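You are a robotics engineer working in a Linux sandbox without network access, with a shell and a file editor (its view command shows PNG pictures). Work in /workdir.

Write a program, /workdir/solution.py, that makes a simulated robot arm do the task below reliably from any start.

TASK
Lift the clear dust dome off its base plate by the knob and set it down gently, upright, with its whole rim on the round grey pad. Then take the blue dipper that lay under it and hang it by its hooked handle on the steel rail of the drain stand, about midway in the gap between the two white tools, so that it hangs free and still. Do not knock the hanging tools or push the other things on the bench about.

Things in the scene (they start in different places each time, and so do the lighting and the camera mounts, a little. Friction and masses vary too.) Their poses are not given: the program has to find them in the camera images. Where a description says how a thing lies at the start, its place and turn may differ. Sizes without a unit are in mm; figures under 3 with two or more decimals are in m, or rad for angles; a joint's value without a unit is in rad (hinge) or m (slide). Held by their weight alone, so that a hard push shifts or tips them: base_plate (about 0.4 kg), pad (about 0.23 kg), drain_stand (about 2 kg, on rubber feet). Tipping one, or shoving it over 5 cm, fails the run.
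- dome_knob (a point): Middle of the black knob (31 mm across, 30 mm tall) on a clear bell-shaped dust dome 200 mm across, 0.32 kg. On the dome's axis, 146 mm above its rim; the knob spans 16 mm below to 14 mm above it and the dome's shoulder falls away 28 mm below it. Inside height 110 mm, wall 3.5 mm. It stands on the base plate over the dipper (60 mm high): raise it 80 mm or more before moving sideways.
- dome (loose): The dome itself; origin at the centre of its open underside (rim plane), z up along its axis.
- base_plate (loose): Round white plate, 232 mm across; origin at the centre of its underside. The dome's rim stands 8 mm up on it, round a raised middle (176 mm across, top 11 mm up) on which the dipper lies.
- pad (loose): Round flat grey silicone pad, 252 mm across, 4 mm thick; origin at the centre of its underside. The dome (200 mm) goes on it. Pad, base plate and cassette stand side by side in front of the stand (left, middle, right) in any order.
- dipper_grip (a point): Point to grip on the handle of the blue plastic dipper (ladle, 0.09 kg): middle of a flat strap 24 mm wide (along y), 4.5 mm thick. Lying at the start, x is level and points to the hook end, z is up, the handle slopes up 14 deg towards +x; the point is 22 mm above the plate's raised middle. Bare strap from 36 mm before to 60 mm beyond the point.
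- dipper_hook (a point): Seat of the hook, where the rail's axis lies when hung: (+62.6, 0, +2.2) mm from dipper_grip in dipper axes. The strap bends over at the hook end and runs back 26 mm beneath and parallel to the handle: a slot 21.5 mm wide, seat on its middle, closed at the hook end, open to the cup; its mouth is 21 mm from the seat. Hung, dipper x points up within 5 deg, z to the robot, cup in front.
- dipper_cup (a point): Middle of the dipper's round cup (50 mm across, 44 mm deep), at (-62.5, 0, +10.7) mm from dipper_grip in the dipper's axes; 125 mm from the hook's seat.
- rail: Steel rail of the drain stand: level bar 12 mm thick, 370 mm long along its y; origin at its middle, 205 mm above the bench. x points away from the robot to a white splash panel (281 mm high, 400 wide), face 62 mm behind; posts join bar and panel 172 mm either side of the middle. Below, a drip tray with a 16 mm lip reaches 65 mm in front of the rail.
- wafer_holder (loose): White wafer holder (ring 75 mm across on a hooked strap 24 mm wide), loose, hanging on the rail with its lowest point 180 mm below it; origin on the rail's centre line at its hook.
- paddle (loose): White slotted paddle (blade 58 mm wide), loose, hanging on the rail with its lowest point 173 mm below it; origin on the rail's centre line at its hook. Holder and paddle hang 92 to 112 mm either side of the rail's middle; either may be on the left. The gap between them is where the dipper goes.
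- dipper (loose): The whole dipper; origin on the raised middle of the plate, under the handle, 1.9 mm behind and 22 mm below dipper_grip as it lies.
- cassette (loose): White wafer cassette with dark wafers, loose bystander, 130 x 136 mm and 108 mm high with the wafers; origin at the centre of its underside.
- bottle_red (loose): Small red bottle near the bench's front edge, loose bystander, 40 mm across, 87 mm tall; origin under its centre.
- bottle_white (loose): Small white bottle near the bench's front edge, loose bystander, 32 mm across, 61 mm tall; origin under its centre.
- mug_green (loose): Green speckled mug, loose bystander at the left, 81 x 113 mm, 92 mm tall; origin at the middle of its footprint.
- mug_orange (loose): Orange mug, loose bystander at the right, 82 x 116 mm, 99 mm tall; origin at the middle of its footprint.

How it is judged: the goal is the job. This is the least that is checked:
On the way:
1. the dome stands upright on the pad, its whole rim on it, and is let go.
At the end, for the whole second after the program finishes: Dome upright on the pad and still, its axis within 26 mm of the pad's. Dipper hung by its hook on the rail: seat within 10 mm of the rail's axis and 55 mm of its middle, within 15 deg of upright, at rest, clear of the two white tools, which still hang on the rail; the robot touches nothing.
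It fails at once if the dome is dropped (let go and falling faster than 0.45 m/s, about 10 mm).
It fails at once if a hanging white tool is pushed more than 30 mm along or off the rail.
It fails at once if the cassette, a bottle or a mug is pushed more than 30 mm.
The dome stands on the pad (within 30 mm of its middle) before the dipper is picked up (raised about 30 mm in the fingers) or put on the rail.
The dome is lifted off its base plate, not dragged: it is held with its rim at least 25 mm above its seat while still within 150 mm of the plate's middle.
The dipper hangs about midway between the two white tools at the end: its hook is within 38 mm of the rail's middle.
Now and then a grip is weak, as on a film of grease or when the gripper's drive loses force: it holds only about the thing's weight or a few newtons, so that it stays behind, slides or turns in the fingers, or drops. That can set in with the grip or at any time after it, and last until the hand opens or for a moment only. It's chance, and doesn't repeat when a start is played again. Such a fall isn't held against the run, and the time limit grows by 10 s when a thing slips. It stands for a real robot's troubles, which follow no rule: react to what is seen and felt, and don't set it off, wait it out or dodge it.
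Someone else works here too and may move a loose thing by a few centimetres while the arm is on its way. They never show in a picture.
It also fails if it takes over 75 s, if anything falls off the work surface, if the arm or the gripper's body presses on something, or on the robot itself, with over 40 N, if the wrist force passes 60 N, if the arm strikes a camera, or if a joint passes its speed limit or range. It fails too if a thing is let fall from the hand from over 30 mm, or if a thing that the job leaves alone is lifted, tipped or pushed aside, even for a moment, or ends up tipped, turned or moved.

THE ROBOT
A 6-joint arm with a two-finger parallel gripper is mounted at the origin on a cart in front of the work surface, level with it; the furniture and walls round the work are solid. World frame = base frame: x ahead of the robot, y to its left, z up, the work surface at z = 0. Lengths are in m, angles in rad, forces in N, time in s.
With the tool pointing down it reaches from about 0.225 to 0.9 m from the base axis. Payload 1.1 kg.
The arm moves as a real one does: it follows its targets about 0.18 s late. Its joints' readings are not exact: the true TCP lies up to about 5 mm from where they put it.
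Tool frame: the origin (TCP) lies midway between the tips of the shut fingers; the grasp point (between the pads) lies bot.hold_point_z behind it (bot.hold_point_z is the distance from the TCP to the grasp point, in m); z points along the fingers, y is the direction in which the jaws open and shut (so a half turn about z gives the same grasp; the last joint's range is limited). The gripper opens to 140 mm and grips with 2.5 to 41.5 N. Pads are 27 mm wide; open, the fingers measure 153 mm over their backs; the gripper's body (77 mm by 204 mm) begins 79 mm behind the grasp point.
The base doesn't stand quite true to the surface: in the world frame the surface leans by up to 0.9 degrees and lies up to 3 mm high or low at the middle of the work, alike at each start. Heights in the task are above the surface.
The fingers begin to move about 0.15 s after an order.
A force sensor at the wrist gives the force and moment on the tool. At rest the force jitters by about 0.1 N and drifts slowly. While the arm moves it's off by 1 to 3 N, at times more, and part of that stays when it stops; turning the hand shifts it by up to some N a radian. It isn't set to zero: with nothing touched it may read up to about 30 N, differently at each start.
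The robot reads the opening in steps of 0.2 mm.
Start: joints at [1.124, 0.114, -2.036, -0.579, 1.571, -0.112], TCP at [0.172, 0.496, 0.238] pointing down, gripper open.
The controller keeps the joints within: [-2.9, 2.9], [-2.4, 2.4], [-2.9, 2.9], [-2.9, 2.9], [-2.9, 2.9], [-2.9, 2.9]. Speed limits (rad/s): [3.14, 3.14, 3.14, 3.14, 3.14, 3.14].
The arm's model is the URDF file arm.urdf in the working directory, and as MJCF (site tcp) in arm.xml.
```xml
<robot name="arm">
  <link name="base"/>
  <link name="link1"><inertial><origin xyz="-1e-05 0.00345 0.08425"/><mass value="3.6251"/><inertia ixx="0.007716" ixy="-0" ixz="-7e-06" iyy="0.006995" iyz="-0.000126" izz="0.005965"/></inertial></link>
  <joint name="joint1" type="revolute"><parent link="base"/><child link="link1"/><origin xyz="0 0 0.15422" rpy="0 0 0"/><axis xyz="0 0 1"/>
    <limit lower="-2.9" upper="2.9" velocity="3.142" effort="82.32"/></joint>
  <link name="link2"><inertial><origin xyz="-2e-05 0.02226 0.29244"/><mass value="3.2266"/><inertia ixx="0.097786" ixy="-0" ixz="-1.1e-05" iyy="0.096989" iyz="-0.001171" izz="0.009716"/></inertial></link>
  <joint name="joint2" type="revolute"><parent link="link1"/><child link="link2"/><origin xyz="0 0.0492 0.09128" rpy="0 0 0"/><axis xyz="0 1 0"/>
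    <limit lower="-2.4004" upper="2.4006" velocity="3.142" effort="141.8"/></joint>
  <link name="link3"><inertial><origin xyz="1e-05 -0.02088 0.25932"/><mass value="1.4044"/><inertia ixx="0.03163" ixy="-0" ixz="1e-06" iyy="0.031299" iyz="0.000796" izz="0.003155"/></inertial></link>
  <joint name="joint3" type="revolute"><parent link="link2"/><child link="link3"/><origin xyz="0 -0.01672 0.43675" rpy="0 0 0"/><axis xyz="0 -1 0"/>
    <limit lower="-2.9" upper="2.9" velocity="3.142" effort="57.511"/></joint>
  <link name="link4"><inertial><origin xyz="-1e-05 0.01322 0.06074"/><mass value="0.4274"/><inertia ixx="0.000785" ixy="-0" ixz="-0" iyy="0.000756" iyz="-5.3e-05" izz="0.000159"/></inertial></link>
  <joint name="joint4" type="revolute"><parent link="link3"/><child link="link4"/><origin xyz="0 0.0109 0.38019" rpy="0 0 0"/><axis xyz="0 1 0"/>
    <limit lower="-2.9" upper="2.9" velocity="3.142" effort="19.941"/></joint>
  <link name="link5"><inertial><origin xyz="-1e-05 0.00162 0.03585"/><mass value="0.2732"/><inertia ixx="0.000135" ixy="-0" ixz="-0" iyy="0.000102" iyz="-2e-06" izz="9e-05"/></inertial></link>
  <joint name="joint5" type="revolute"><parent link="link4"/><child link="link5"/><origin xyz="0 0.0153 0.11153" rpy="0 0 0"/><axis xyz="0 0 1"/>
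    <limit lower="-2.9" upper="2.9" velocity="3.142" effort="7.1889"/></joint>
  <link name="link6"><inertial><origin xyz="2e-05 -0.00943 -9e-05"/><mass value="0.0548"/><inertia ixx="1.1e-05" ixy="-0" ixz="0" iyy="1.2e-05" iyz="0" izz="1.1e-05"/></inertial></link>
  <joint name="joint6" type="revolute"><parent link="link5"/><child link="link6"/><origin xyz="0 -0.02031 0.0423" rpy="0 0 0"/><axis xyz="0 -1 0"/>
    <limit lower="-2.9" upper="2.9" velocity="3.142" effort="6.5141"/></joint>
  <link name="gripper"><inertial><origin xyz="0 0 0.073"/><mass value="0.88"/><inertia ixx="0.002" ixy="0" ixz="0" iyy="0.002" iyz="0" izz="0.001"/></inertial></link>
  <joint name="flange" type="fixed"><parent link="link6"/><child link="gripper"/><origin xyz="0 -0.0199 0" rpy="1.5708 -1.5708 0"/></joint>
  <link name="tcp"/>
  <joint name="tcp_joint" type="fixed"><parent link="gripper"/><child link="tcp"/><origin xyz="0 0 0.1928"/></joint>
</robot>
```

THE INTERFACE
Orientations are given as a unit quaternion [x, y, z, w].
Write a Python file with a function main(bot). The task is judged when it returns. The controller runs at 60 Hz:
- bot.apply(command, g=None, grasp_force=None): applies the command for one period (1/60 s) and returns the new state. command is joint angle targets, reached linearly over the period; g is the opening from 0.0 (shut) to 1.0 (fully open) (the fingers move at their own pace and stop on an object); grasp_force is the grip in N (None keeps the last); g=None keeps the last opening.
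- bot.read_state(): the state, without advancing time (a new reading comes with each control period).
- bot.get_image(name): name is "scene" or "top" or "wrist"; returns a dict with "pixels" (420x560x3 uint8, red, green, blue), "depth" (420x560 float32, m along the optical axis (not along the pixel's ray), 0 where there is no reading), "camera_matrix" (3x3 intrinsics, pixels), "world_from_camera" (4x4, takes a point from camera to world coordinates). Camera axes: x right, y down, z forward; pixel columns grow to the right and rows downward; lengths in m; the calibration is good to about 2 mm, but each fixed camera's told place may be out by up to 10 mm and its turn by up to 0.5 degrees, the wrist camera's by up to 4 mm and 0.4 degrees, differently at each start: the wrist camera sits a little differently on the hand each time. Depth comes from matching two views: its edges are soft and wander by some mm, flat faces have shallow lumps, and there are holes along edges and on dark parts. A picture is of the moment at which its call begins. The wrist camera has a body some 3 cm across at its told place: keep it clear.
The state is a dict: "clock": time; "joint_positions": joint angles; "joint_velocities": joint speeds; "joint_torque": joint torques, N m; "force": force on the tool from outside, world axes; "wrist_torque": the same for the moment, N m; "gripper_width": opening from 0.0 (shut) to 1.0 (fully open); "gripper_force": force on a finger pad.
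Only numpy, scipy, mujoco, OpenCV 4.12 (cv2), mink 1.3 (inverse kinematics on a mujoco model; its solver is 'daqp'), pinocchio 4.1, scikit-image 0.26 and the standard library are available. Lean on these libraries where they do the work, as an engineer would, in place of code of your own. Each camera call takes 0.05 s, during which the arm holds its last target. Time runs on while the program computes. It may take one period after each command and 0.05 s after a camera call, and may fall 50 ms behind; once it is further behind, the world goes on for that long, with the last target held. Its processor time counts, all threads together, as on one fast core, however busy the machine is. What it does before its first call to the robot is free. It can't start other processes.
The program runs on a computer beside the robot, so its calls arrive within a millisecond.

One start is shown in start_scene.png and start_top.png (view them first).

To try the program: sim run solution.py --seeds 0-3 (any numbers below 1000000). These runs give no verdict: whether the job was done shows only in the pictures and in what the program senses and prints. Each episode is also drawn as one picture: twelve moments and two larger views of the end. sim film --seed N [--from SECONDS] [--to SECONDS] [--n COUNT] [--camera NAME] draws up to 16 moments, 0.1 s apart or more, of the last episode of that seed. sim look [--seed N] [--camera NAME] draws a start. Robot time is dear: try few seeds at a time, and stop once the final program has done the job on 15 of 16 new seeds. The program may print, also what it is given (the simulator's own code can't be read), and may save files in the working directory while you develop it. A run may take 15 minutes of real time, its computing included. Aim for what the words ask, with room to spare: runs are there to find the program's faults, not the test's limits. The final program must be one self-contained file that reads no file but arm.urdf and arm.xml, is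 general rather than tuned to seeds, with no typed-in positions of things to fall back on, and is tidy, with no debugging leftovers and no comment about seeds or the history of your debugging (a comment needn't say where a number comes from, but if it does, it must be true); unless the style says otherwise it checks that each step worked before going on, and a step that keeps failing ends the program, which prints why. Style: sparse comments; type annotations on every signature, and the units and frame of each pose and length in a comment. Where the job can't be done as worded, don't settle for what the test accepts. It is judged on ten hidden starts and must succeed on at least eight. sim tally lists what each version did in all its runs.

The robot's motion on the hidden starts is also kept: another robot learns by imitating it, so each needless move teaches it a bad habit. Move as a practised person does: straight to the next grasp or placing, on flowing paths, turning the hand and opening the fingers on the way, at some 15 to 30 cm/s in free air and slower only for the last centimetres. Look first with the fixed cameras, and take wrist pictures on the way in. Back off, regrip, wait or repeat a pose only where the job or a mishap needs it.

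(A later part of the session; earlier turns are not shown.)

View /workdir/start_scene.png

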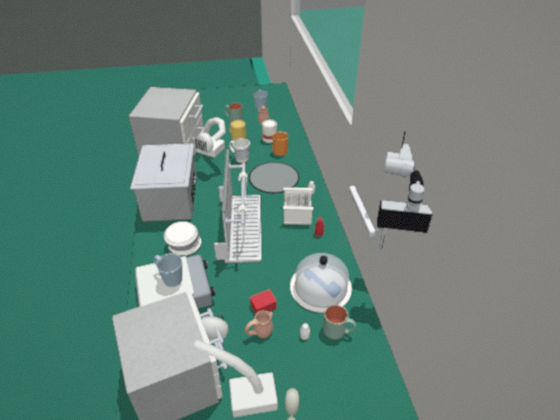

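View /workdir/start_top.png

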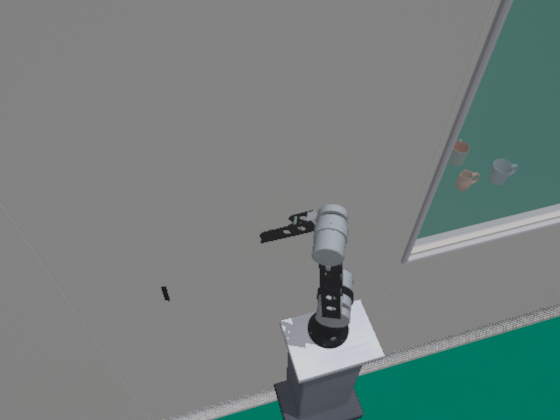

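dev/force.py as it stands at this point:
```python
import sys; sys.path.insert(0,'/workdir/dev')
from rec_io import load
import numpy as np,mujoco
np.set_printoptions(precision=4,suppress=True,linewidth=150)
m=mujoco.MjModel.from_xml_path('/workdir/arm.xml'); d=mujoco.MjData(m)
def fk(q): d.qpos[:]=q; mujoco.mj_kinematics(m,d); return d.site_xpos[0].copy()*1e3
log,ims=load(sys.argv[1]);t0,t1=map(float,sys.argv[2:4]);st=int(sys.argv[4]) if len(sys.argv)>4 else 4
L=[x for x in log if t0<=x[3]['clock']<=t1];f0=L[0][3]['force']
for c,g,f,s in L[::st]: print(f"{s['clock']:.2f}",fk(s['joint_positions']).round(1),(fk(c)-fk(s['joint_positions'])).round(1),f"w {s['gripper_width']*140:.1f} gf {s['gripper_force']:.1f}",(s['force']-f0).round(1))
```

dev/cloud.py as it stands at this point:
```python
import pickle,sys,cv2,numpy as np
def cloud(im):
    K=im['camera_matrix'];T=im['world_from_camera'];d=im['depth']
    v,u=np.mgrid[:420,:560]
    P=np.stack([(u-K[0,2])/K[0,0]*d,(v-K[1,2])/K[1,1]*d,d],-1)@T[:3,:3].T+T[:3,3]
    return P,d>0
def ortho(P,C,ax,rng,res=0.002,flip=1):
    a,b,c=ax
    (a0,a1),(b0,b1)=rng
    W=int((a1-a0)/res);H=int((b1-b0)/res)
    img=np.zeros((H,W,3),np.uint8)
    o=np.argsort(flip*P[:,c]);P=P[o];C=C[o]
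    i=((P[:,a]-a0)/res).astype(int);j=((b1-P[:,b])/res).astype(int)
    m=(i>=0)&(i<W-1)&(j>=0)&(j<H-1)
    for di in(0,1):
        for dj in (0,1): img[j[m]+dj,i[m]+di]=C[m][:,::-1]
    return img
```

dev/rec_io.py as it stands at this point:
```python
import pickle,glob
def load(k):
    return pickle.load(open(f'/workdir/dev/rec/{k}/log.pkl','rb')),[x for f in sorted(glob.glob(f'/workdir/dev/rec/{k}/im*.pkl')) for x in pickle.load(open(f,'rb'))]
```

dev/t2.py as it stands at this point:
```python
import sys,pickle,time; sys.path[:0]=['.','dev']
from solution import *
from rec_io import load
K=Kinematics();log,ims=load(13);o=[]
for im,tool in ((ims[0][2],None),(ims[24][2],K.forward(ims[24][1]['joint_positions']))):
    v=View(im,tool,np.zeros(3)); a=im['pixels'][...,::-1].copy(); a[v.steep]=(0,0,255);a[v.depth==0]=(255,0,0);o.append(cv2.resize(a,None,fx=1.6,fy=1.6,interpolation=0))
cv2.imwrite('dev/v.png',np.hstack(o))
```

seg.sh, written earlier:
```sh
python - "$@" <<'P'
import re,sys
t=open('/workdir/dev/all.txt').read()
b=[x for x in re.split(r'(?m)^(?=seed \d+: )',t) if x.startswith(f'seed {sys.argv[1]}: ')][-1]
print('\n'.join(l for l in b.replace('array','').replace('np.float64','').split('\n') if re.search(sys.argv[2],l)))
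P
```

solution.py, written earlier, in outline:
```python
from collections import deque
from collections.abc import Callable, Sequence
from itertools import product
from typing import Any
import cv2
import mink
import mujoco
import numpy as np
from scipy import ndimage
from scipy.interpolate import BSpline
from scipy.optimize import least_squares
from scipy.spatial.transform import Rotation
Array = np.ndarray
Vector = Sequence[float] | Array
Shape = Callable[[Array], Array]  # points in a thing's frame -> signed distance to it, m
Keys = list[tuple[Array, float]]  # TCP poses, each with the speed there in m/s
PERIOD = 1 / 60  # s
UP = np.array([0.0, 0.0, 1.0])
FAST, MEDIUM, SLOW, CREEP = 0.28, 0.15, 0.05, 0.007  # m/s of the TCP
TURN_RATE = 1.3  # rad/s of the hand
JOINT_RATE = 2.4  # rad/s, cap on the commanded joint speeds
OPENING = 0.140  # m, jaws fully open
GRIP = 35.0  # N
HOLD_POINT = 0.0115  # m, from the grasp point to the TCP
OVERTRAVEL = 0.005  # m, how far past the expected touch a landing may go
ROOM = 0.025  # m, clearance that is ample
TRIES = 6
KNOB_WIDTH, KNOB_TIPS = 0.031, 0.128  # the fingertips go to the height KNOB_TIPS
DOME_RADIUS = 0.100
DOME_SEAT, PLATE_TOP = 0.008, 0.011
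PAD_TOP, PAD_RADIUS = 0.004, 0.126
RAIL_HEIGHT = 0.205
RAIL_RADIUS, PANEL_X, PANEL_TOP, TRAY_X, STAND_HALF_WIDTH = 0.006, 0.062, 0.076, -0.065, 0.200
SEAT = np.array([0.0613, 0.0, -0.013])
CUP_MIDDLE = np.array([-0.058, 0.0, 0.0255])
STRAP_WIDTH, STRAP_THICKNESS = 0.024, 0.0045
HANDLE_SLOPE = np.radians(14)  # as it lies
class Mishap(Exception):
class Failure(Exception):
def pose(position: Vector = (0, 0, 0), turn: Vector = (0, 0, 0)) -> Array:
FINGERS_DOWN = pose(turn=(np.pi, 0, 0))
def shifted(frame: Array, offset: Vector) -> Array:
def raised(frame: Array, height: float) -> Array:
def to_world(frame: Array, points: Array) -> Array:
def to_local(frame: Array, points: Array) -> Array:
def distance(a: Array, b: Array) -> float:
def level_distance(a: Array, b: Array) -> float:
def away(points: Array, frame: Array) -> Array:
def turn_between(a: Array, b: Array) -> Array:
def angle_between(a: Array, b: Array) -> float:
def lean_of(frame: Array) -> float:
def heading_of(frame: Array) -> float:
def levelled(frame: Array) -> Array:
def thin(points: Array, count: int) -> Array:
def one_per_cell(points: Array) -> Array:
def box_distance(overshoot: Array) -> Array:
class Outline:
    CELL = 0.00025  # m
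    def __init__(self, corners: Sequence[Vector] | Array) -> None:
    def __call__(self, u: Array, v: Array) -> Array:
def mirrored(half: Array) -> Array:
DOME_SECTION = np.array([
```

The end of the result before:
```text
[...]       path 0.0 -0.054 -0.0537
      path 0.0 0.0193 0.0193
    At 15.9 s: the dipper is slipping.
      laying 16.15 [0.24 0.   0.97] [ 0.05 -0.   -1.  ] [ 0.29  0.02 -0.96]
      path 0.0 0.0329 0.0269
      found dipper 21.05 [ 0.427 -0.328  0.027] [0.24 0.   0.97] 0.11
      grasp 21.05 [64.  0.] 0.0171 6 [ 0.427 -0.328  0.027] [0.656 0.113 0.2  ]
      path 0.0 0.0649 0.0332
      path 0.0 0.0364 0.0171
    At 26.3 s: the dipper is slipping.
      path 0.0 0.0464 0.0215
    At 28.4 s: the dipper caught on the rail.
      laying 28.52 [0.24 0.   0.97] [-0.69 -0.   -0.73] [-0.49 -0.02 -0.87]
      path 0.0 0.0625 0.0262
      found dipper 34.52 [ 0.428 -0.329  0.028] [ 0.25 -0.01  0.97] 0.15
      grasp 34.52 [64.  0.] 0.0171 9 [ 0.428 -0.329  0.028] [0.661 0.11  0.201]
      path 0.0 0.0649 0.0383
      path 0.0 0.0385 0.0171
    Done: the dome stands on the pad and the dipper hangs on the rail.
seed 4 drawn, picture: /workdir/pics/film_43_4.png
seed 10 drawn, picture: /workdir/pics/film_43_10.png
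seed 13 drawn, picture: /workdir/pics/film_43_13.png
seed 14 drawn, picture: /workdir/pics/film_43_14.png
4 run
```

```bash
cd /workdir; python dev/force.py 13 11.3 17 10; bash dev/seg.sh 14 'hook'; python dev/force.py 14 15.6 16.8 5;  bash dev/seg.sh 4 'hook|At '; sim film --seed 13 --from 11 --to 16.8 --n 8 --camera top; sim film --seed 14 --from 14.5 --to 17 --n 8 --camera wrist
```

View /workdir/pics/film_43_13.png

View /workdir/pics/film_43_14.png

```text
11.47 [392.8 301.5 131.2] [-0.2 -0.5 -0.3] w 59.9 gf 0.0 [0. 0. 0.]
11.64 [392.6 301.3 131.2] [ 0.1 -2.   3.1] w 58.3 gf 0.0 [ 0.  -0.1 -0.5]
11.86 [391.8 295.4 137. ] [  2.  -11.    9.1] w 56.0 gf 0.0 [ 0.7  0.5 -1.7]
12.03 [393.7 284.2 146.4] [  1.5 -19.    6.3] w 56.0 gf 1.7 [-0.1  3.4 -0.2]
12.24 [398.8 263.4 159. ] [ -1.6 -24.5  -0.6] w 56.0 gf 5.4 [-2.7  8.5 13.1]
12.41 [402.9 249.1 166.3] [-2.6  7.8 -4.1] w 56.0 gf 3.7 [-0.9  3.8 10.8]
12.68 [401.1 256.  163.5] [-0.7  1.  -1.3] w 56.0 gf 1.9 [-0.6  2.9  3. ]
12.99 [400.5 256.7 162.3] [-0.1  0.2  0.1] w 60.1 gf 1.3 [-0.6  2.2  1.5]
13.16 [400.2 256.7 162.3] [0.1 0.2 7.9] w 60.1 gf 1.2 [-0.3  1.9  1.1]
13.32 [398.8 255.7 169.3] [ 1.5  1.2 20.4] w 60.1 gf 0.6 [-0.3  1.3 -1.1]
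13.49 [400.1 256.1 189.7] [ 0.  -2.3 25.5] w 60.1 gf 0.0 [-0.9  0.2 -0.6]
13.66 [399.9 251.2 213.8] [ -1.8 -25.6  15.1] w 60.1 gf 0.0 [ 1.1  0.6 -1.8]
13.82 [399.3 225.  228.9] [ -3.9 -38.2   4.1] w 60.1 gf 0.0 [ 0.7 -0.6 -0.3]
13.99 [395.9 187.2 233.7] [ -3.3 -39.6   2.4] w 60.1 gf 0.0 [-0.2  0.4  0. ]
14.16 [393.1 148.2 236.9] [ -3.3 -39.5   1.7] w 60.1 gf 0.0 [0.3 1.4 0.1]
14.32 [390.4 109.1 239.4] [ -3.3 -38.9   1.4] w 60.1 gf 0.0 [-0.3  0.  -1.5]
14.49 [387.7  70.6 241.6] [ -3.3 -38.3   1.1] w 60.1 gf 0.0 [-1.3 -0.5 -0.1]
14.66 [385.   32.8 243.5] [ -3.2 -37.7   1. ] w 60.1 gf 0.0 [ 0.2 -0.5 -0.1]
14.82 [382.3  -4.3 245.3] [ -3.2 -37.    0.8] w 60.1 gf 0.0 [-1.4 -0.2  0.1]
14.99 [379.7 -40.7 246.9] [ -3.1 -36.2   0.7] w 60.1 gf 0.0 [ 0.5 -0.2 -1.6]
15.16 [376.9 -76.1 248.4] [ -2.7 -35.5   0.6] w 60.1 gf 0.0 [-0.5  0.2  1. ]
15.32 [ 373.8 -110.5  249.1] [ -2.  -35.1   1.1] w 60.1 gf 0.0 [-0.1 -0.9  1.1]
15.49 [ 371.4 -144.4  250.4] [ -2.  -34.3   1. ] w 60.1 gf 0.0 [-0.6  0.4 -1.4]
15.66 [ 369.1 -177.3  251.6] [ -1.9 -33.5   0.9] w 60.1 gf 0.0 [ 0.1 -1.7  0.1]
15.82 [ 366.8 -209.5  252.8] [ -1.9 -32.7   0.9] w 60.1 gf 0.0 [-0.5 -1.4  0.4]
15.99 [ 364.6 -240.8  253.8] [ -1.9 -31.9   0.8] w 60.1 gf 0.0 [-0.3  1.   0. ]
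16.16 [ 362.5 -271.2  254.9] [ -1.8 -31.1   0.7] w 60.1 gf 0.0 [ 0.9 -1.1 -0.8]
16.32 [ 360.4 -300.8  255.8] [ -1.8 -30.3   0.7] w 60.1 gf 0.0 [-1.7  0.6 -1. ]
16.49 [ 358.9 -330.2  257.1] [ -2.3 -28.8   0.3] w 60.1 gf 0.0 [-0.7  1.  -0.5]
16.66 [ 356.9 -358.7  257.6] [ -2.2 -27.5   0.5] w 60.1 gf 0.0 [-0.2  0.9  0.6]
16.82 [ 354.8 -386.1  258.2] [ -2.  -26.5   0.7] w 60.1 gf 0.0 [-3.9 -4.2 -0.1]
      hook 13.72 4.1 35.0 [-0.0001  0.0011  0.0002] -0.0 None
      hook 14.09 3.8 35.0 [-0.      0.0014 -0.    ] 0.002 None
      hook 14.46 3.4 35.0 [-0.0003  0.0002  0.0001] 0.002 None
      hook 14.82 3.1 35.0 [-0.0004  0.0009  0.0001] 0.001 None
      hook 15.19 2.7 35.0 [-0.0002  0.0008  0.0002] -0.0 None
      hook 15.56 2.4 35.0 [-0.0001  0.001   0.0001] 0.001 (([ 0.6703, -0.115 ,  0.2027]), 0.023)
      hook 15.93 2.0 35.0 [-0.      0.0006  0.0002] -0.001 (([ 0.6704, -0.116 ,  0.2024]), 0.022)
      hook 16.29 1.7 35.0 [0.0014 0.0004 0.0021] -0.039 (([ 0.6704, -0.119 ,  0.2022]), 0.022)
      hook 16.91 1.8 35.0 [ 0.0002 -0.      0.0003] -0.006 (([ 0.6705, -0.118 ,  0.2022]), 0.022)
      hook 17.77 1.5 35.0 [ 0.0002 -0.     -0.0001] -0.001 (([ 0.671 , -0.1189,  0.2025]), 0.021)
      hook 18.38 1.5 35.0 [-0.      0.0003 -0.0001] 0.001 (([ 0.6712, -0.1189,  0.2026]), 0.021)
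      hook 18.98 1.5 35.0 [ 0.0001  0.0004 -0.    ] -0.001 (([ 0.6712, -0.1189,  0.2026]), 0.02)
      hook 19.59 1.5 35.0 [ 0.     -0.0001 -0.0001] 0.002 (([ 0.6713, -0.1189,  0.2026]), 0.021)
15.62 [563.2  32.9 186.4] [  2.2 -29.2  -2.6] w 23.4 gf 35.0 [0. 0. 0.]
15.71 [565.   18.  185.6] [  3.6 -29.5  -1.6] w 23.4 gf 35.0 [-3.1 -0.6 -0.2]
15.79 [567.8   3.6 186.2] [  4.1 -30.5  -2.2] w 23.4 gf 35.0 [-0.7  0.8 -0.7]
15.88 [571.  -11.5 186.5] [  4.  -32.3  -3. ] w 23.4 gf 35.0 [-0.9 -0.4 -0.3]
16.01 [576.6 -36.1 186.6] [  3.5 -31.4  -4.4] w 23.4 gf 35.0 [-1.3  3.4  1.7]
16.09 [579.4 -50.6 185.6] [  5.2 -34.8  -5.1] w 23.4 gf 35.0 [-0.2  2.7  2. ]
16.18 [582.8 -66.2 185. ] [  7.9 -35.7  -7.4] w 23.4 gf 35.0 [0.7 3.5 3.9]
16.26 [588.5 -83.1 185.5] [ 11.2 -29.6 -12.9] w 23.4 gf 35.0 [-2.6  5.4 12. ]
16.39 [ 601.6 -104.3  183.9] [-1.7  2.   0.7] w 23.4 gf 35.0 [ 1.4  7.1 21.7]
16.48 [ 606.5 -109.5  178. ] [-6.7  7.2  6.6] w 23.4 gf 35.0 [4.9 1.3 7.1]
16.61 [ 601.7 -105.8  182.7] [-1.8  3.5  1.9] w 23.4 gf 35.0 [-0.5  1.1  1.3]
16.69 [ 600.6 -104.2  185.5] [-0.4  1.6 -1.3] w 23.4 gf 35.0 [-0.2 -0.5  1.1]
16.77 [ 600.3 -103.5  185.5] [ 1.5 -0.7 -3.6] w 23.4 gf 35.0 [-0.6 -0.5  1.4]
      hook 14.12 4.3 35.0 [ 0.      0.0005 -0.0003] -0.005 None
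      hook 14.48 3.9 35.0 [ 0.0001 -0.0005 -0.0002] -0.004 None
      hook 14.85 3.6 35.0 [ 0.0001  0.     -0.0003] -0.002 None
      hook 15.22 3.2 35.0 [ 0.      0.0005 -0.0003] -0.004 None
      hook 15.58 2.9 35.0 [ 0.0004 -0.0002 -0.    ] -0.008 None
      hook 15.95 2.5 35.0 [0.0116 0.0013 0.0372] -0.658 None
    At 15.9 s: the dipper is slipping.
      hook 24.44 4.2 35.0 [ 0.0002 -0.0008  0.0002] 0.002 None
      hook 24.81 3.8 35.0 [ 0.0002 -0.0007  0.0002] 0.001 None
      hook 25.18 3.5 35.0 [ 0.0002 -0.0007  0.0003] -0.001 None
      hook 25.54 3.1 35.0 [ 0.0002 -0.0011  0.0002] -0.003 None
      hook 25.91 2.8 35.0 [ 0.0003 -0.001   0.0002] -0.001 None
      hook 26.27 2.4 34.9 [ 0.0099 -0.0009  0.0117] -0.277 None
    At 26.3 s: the dipper is slipping.
      hook 26.84 2.6 34.9 [ 0.0002 -0.0015  0.0008] -0.018 None
      hook 27.21 2.2 34.9 [-0.0008 -0.001   0.0006] -0.029 None
      hook 27.57 1.9 34.9 [ 0.0003 -0.0005  0.0003] -0.008 (([0.6598, 0.1085, 0.2001]), 0.051)
      hook 27.94 1.6 34.7 [0.0016 0.0006 0.0021] -0.043 (([0.661 , 0.1096, 0.2009]), 0.051)
    At 28.4 s: the dipper caught on the rail.
      hook 36.67 4.2 35.0 [-0.0001  0.0004  0.0004] 0.005 None
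      hook 37.04 3.8 35.0 [-0.0001  0.0002  0.0003] 0.001 None
      hook 37.41 3.5 35.0 [-0.0001  0.0006  0.0002] 0.004 None
      hook 37.77 3.1 35.0 [-0.0001  0.0007  0.0002] 0.006 None
      hook 38.14 2.8 35.0 [-0.      0.0006  0.0002] 0.004 None
      hook 38.51 2.4 35.0 [-0.0001  0.0005  0.0003] 0.003 None
      hook 38.88 2.1 35.0 [-0.      0.0004  0.0003] 0.002 None
      hook 39.24 1.7 35.0 [0.0009 0.     0.0012] -0.018 (([0.6604, 0.1096, 0.2006]), 0.052)
      hook 39.61 1.4 35.0 [0.0014 0.0007 0.0014] -0.025 (([0.6612, 0.1096, 0.2013]), 0.051)
      hook 39.98 1.0 35.0 [0.0015 0.     0.0014] -0.025 (([0.6613, 0.1096, 0.2015]), 0.051)
      hook 40.34 0.7 35.0 [0.0015 0.0007 0.0016] -0.025 (([0.6613, 0.1096, 0.2015]), 0.051)
      hook 40.71 0.3 35.0 [0.0014 0.0001 0.0014] -0.028 (([0.6614, 0.1096, 0.2017]), 0.051)
picture: /workdir/pics/part_1_13.png
picture: /workdir/pics/part_2_14.png
```

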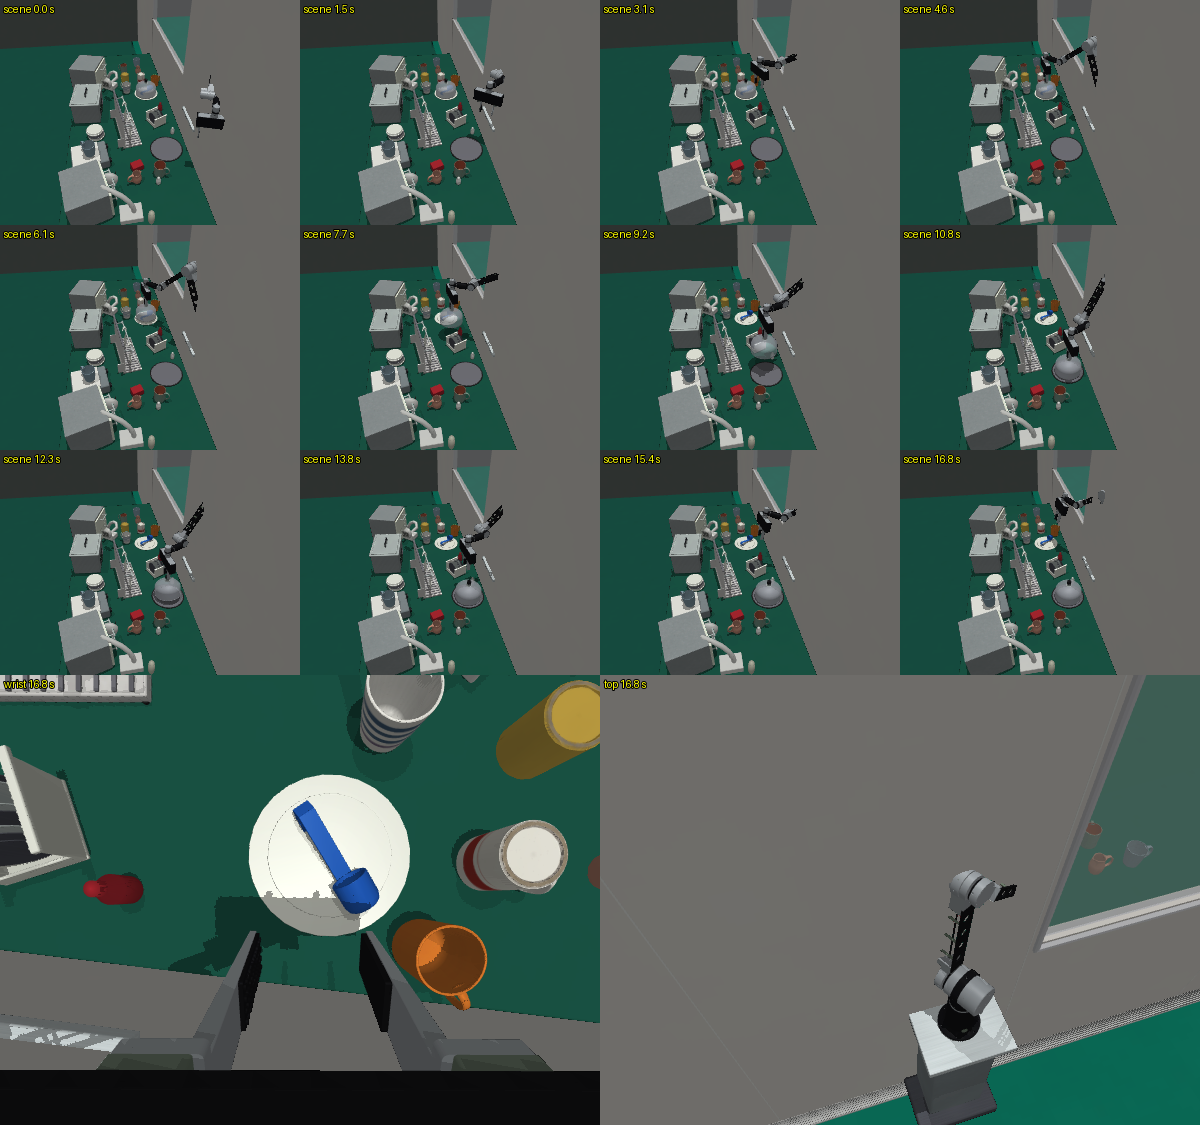

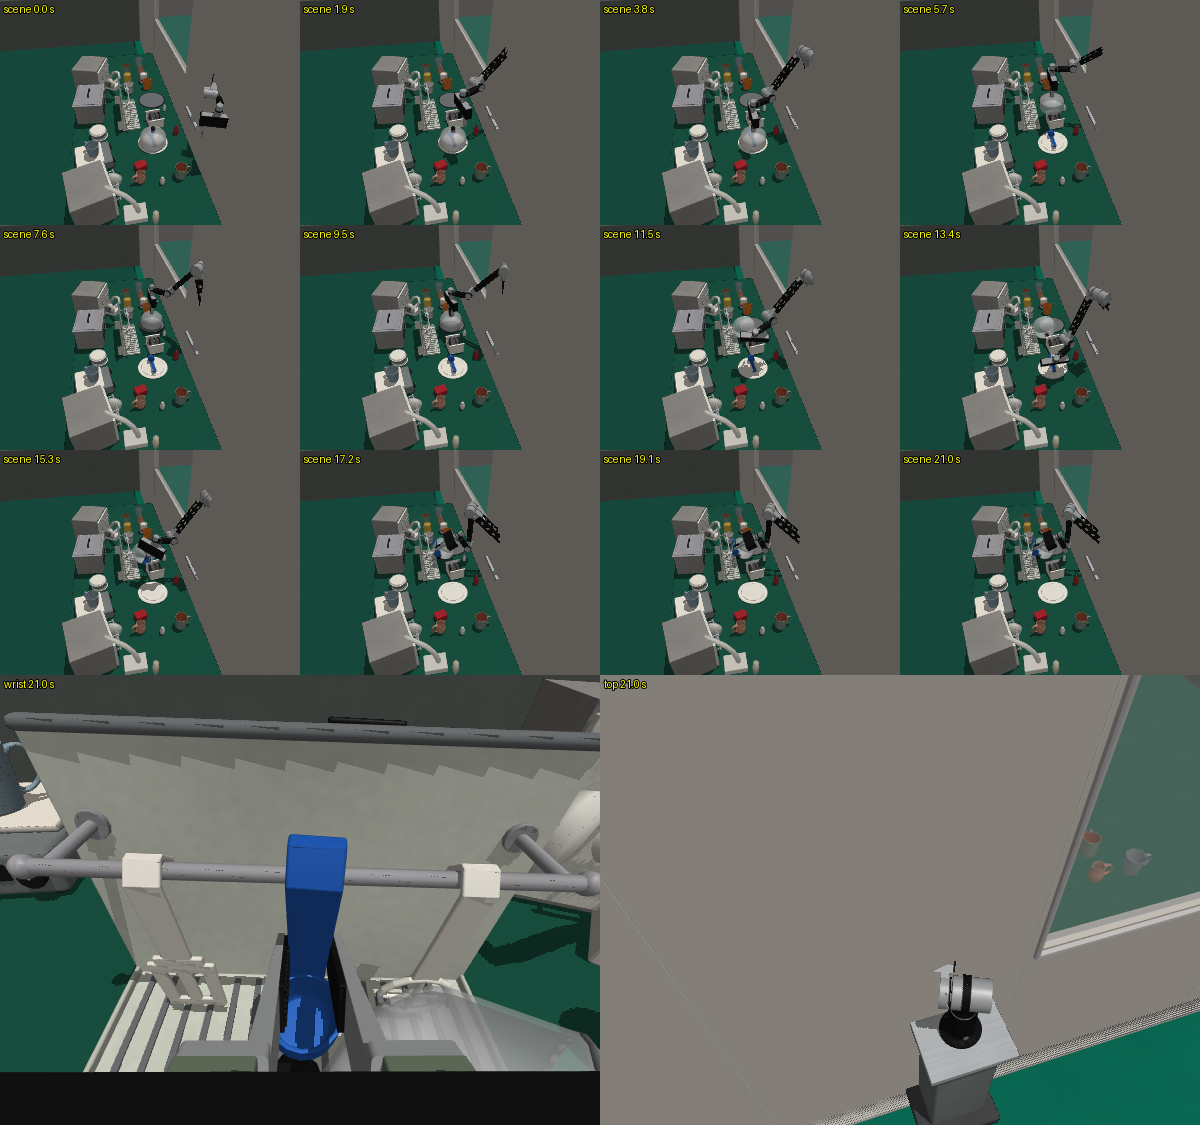

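```bash
cd /workdir; cat > dev/t2.py <<'E'
import sys,pickle,time; sys.path[:0]=['.','dev']
from solution import *
from cloud import cloud,ortho
from rec_io import load
np.set_printoptions(precision=3,suppress=True,linewidth=170)
log,ims=pickle.load(open('dev/explore.pkl','rb'));st=[i for i in ims if not i['moving']]
def grid(im,rng,res,st=.1):
    (a0,a1),(b0,b1)=rng
    for a in np.arange(np.ceil(a0/st)*st,a1-1e-6,st): im[::4,min(int((a-a0)/res),im.shape[1]-1)]=(0,0,255) if abs(a)<1e-6 else (0,200,200)
    for b in np.arange(np.ceil(b0/st)*st,b1-1e-6,st): im[min(int((b1-b)/res),len(im)-1),::4]=(0,0,255) if abs(b)<1e-6 else (0,200,200)
    return im
r=((-.8,.7),(-.1,1.1));o=[];o2=[]
for n in('top','scene'):
    im=st[4][n];K=im['camera_matrix'];T=np.linalg.inv(im['world_from_camera']);x=.07 if n=='top' else .12
    y,z=np.meshgrid(np.arange(-.8,.7,.002),np.arange(1.1,-.1,-.002));p=np.stack([0*y+x,y,z],-1)@T[:3,:3].T+T[:3,3];uv=(p@K.T);uv=(uv[...,:2]/uv[...,2:]).astype(np.float32)
    o.append(grid(cv2.remap(np.ascontiguousarray(im['pixels'][...,::-1]),uv[...,0],uv[...,1],1),r,.002))
    P,m=cloud(im);X=cv2.remap(P[...,0].astype(np.float32),uv[...,0],uv[...,1],0)
    o2.append(grid(cv2.applyColorMap((np.clip((X-.02)/.16,0,1)*255).astype(np.uint8),cv2.COLORMAP_TURBO),r,.002))
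cv2.imwrite('dev/v.png',np.vstack([np.hstack(o),np.hstack(o2)]))
K=Kinematics();log,ims=load(13)
for c,g,f,s in log[-40::8]+log[-1:]:
    K.forward(s['joint_positions']);print(round(s['clock'],2),'elbow',K.frame('link3')[:3,3],'j4',K.frame('link4')[:3,3],'y',K.frame('link3')[:3,1],s['joint_torque'][:3])
for c,g,f,s in log[150:400:20]:
    K.forward(s['joint_positions']);print(round(s['clock'],2),'elbow',K.frame('link3')[:3,3],'j4',K.frame('link4')[:3,3])
E
python dev/t2.py
```

View /workdir/dev/v.png

```text
16.19 elbow [-0.006  0.058  0.679] j4 [ 0.201 -0.176  0.464] y [ 0.771  0.636 -0.   ] [-1.517 -5.305 11.336]
16.32 elbow [0.005 0.047 0.681] j4 [ 0.202 -0.195  0.464] y [0.798 0.603 0.   ] [-1.526 -6.093 11.332]
16.46 elbow [0.015 0.035 0.682] j4 [ 0.202 -0.215  0.465] y [0.821 0.571 0.   ] [-1.598 -6.621 11.331]
16.59 elbow [0.025 0.022 0.682] j4 [ 0.203 -0.235  0.465] y [0.841 0.541 0.   ] [-1.52  -7.824 11.259]
16.73 elbow [0.033 0.008 0.682] j4 [ 0.203 -0.254  0.465] y [ 0.858  0.514 -0.   ] [-1.516 -8.601 11.306]
16.84 elbow [ 0.039 -0.004  0.682] j4 [ 0.203 -0.27   0.466] y [0.87  0.493 0.   ] [-15.725  -7.646  12.795]
3.0 elbow [-0.068  0.073  0.672] j4 [ 0.222 -0.07   0.471]
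3.38 elbow [0.008 0.035 0.682] j4 [ 0.267 -0.149  0.473]
3.82 elbow [ 0.07  -0.022  0.677] j4 [ 0.306 -0.236  0.469]
4.2 elbow [ 0.113 -0.076  0.662] j4 [ 0.334 -0.303  0.45 ]
4.58 elbow [ 0.138 -0.105  0.648] j4 [ 0.339 -0.312  0.399]
4.97 elbow [ 0.149 -0.118  0.64 ] j4 [ 0.337 -0.311  0.372]
5.35 elbow [ 0.151 -0.12   0.639] j4 [ 0.338 -0.311  0.369]
5.68 elbow [ 0.151 -0.12   0.639] j4 [ 0.338 -0.312  0.369]
6.07 elbow [ 0.144 -0.112  0.644] j4 [ 0.338 -0.312  0.385]
6.45 elbow [ 0.126 -0.092  0.655] j4 [ 0.338 -0.312  0.429]
6.83 elbow [ 0.098 -0.058  0.668] j4 [ 0.334 -0.295  0.487]
7.22 elbow [ 0.057 -0.006  0.68 ] j4 [ 0.319 -0.213  0.498]
7.6 elbow [0.011 0.031 0.682] j4 [ 0.302 -0.13   0.498]
```

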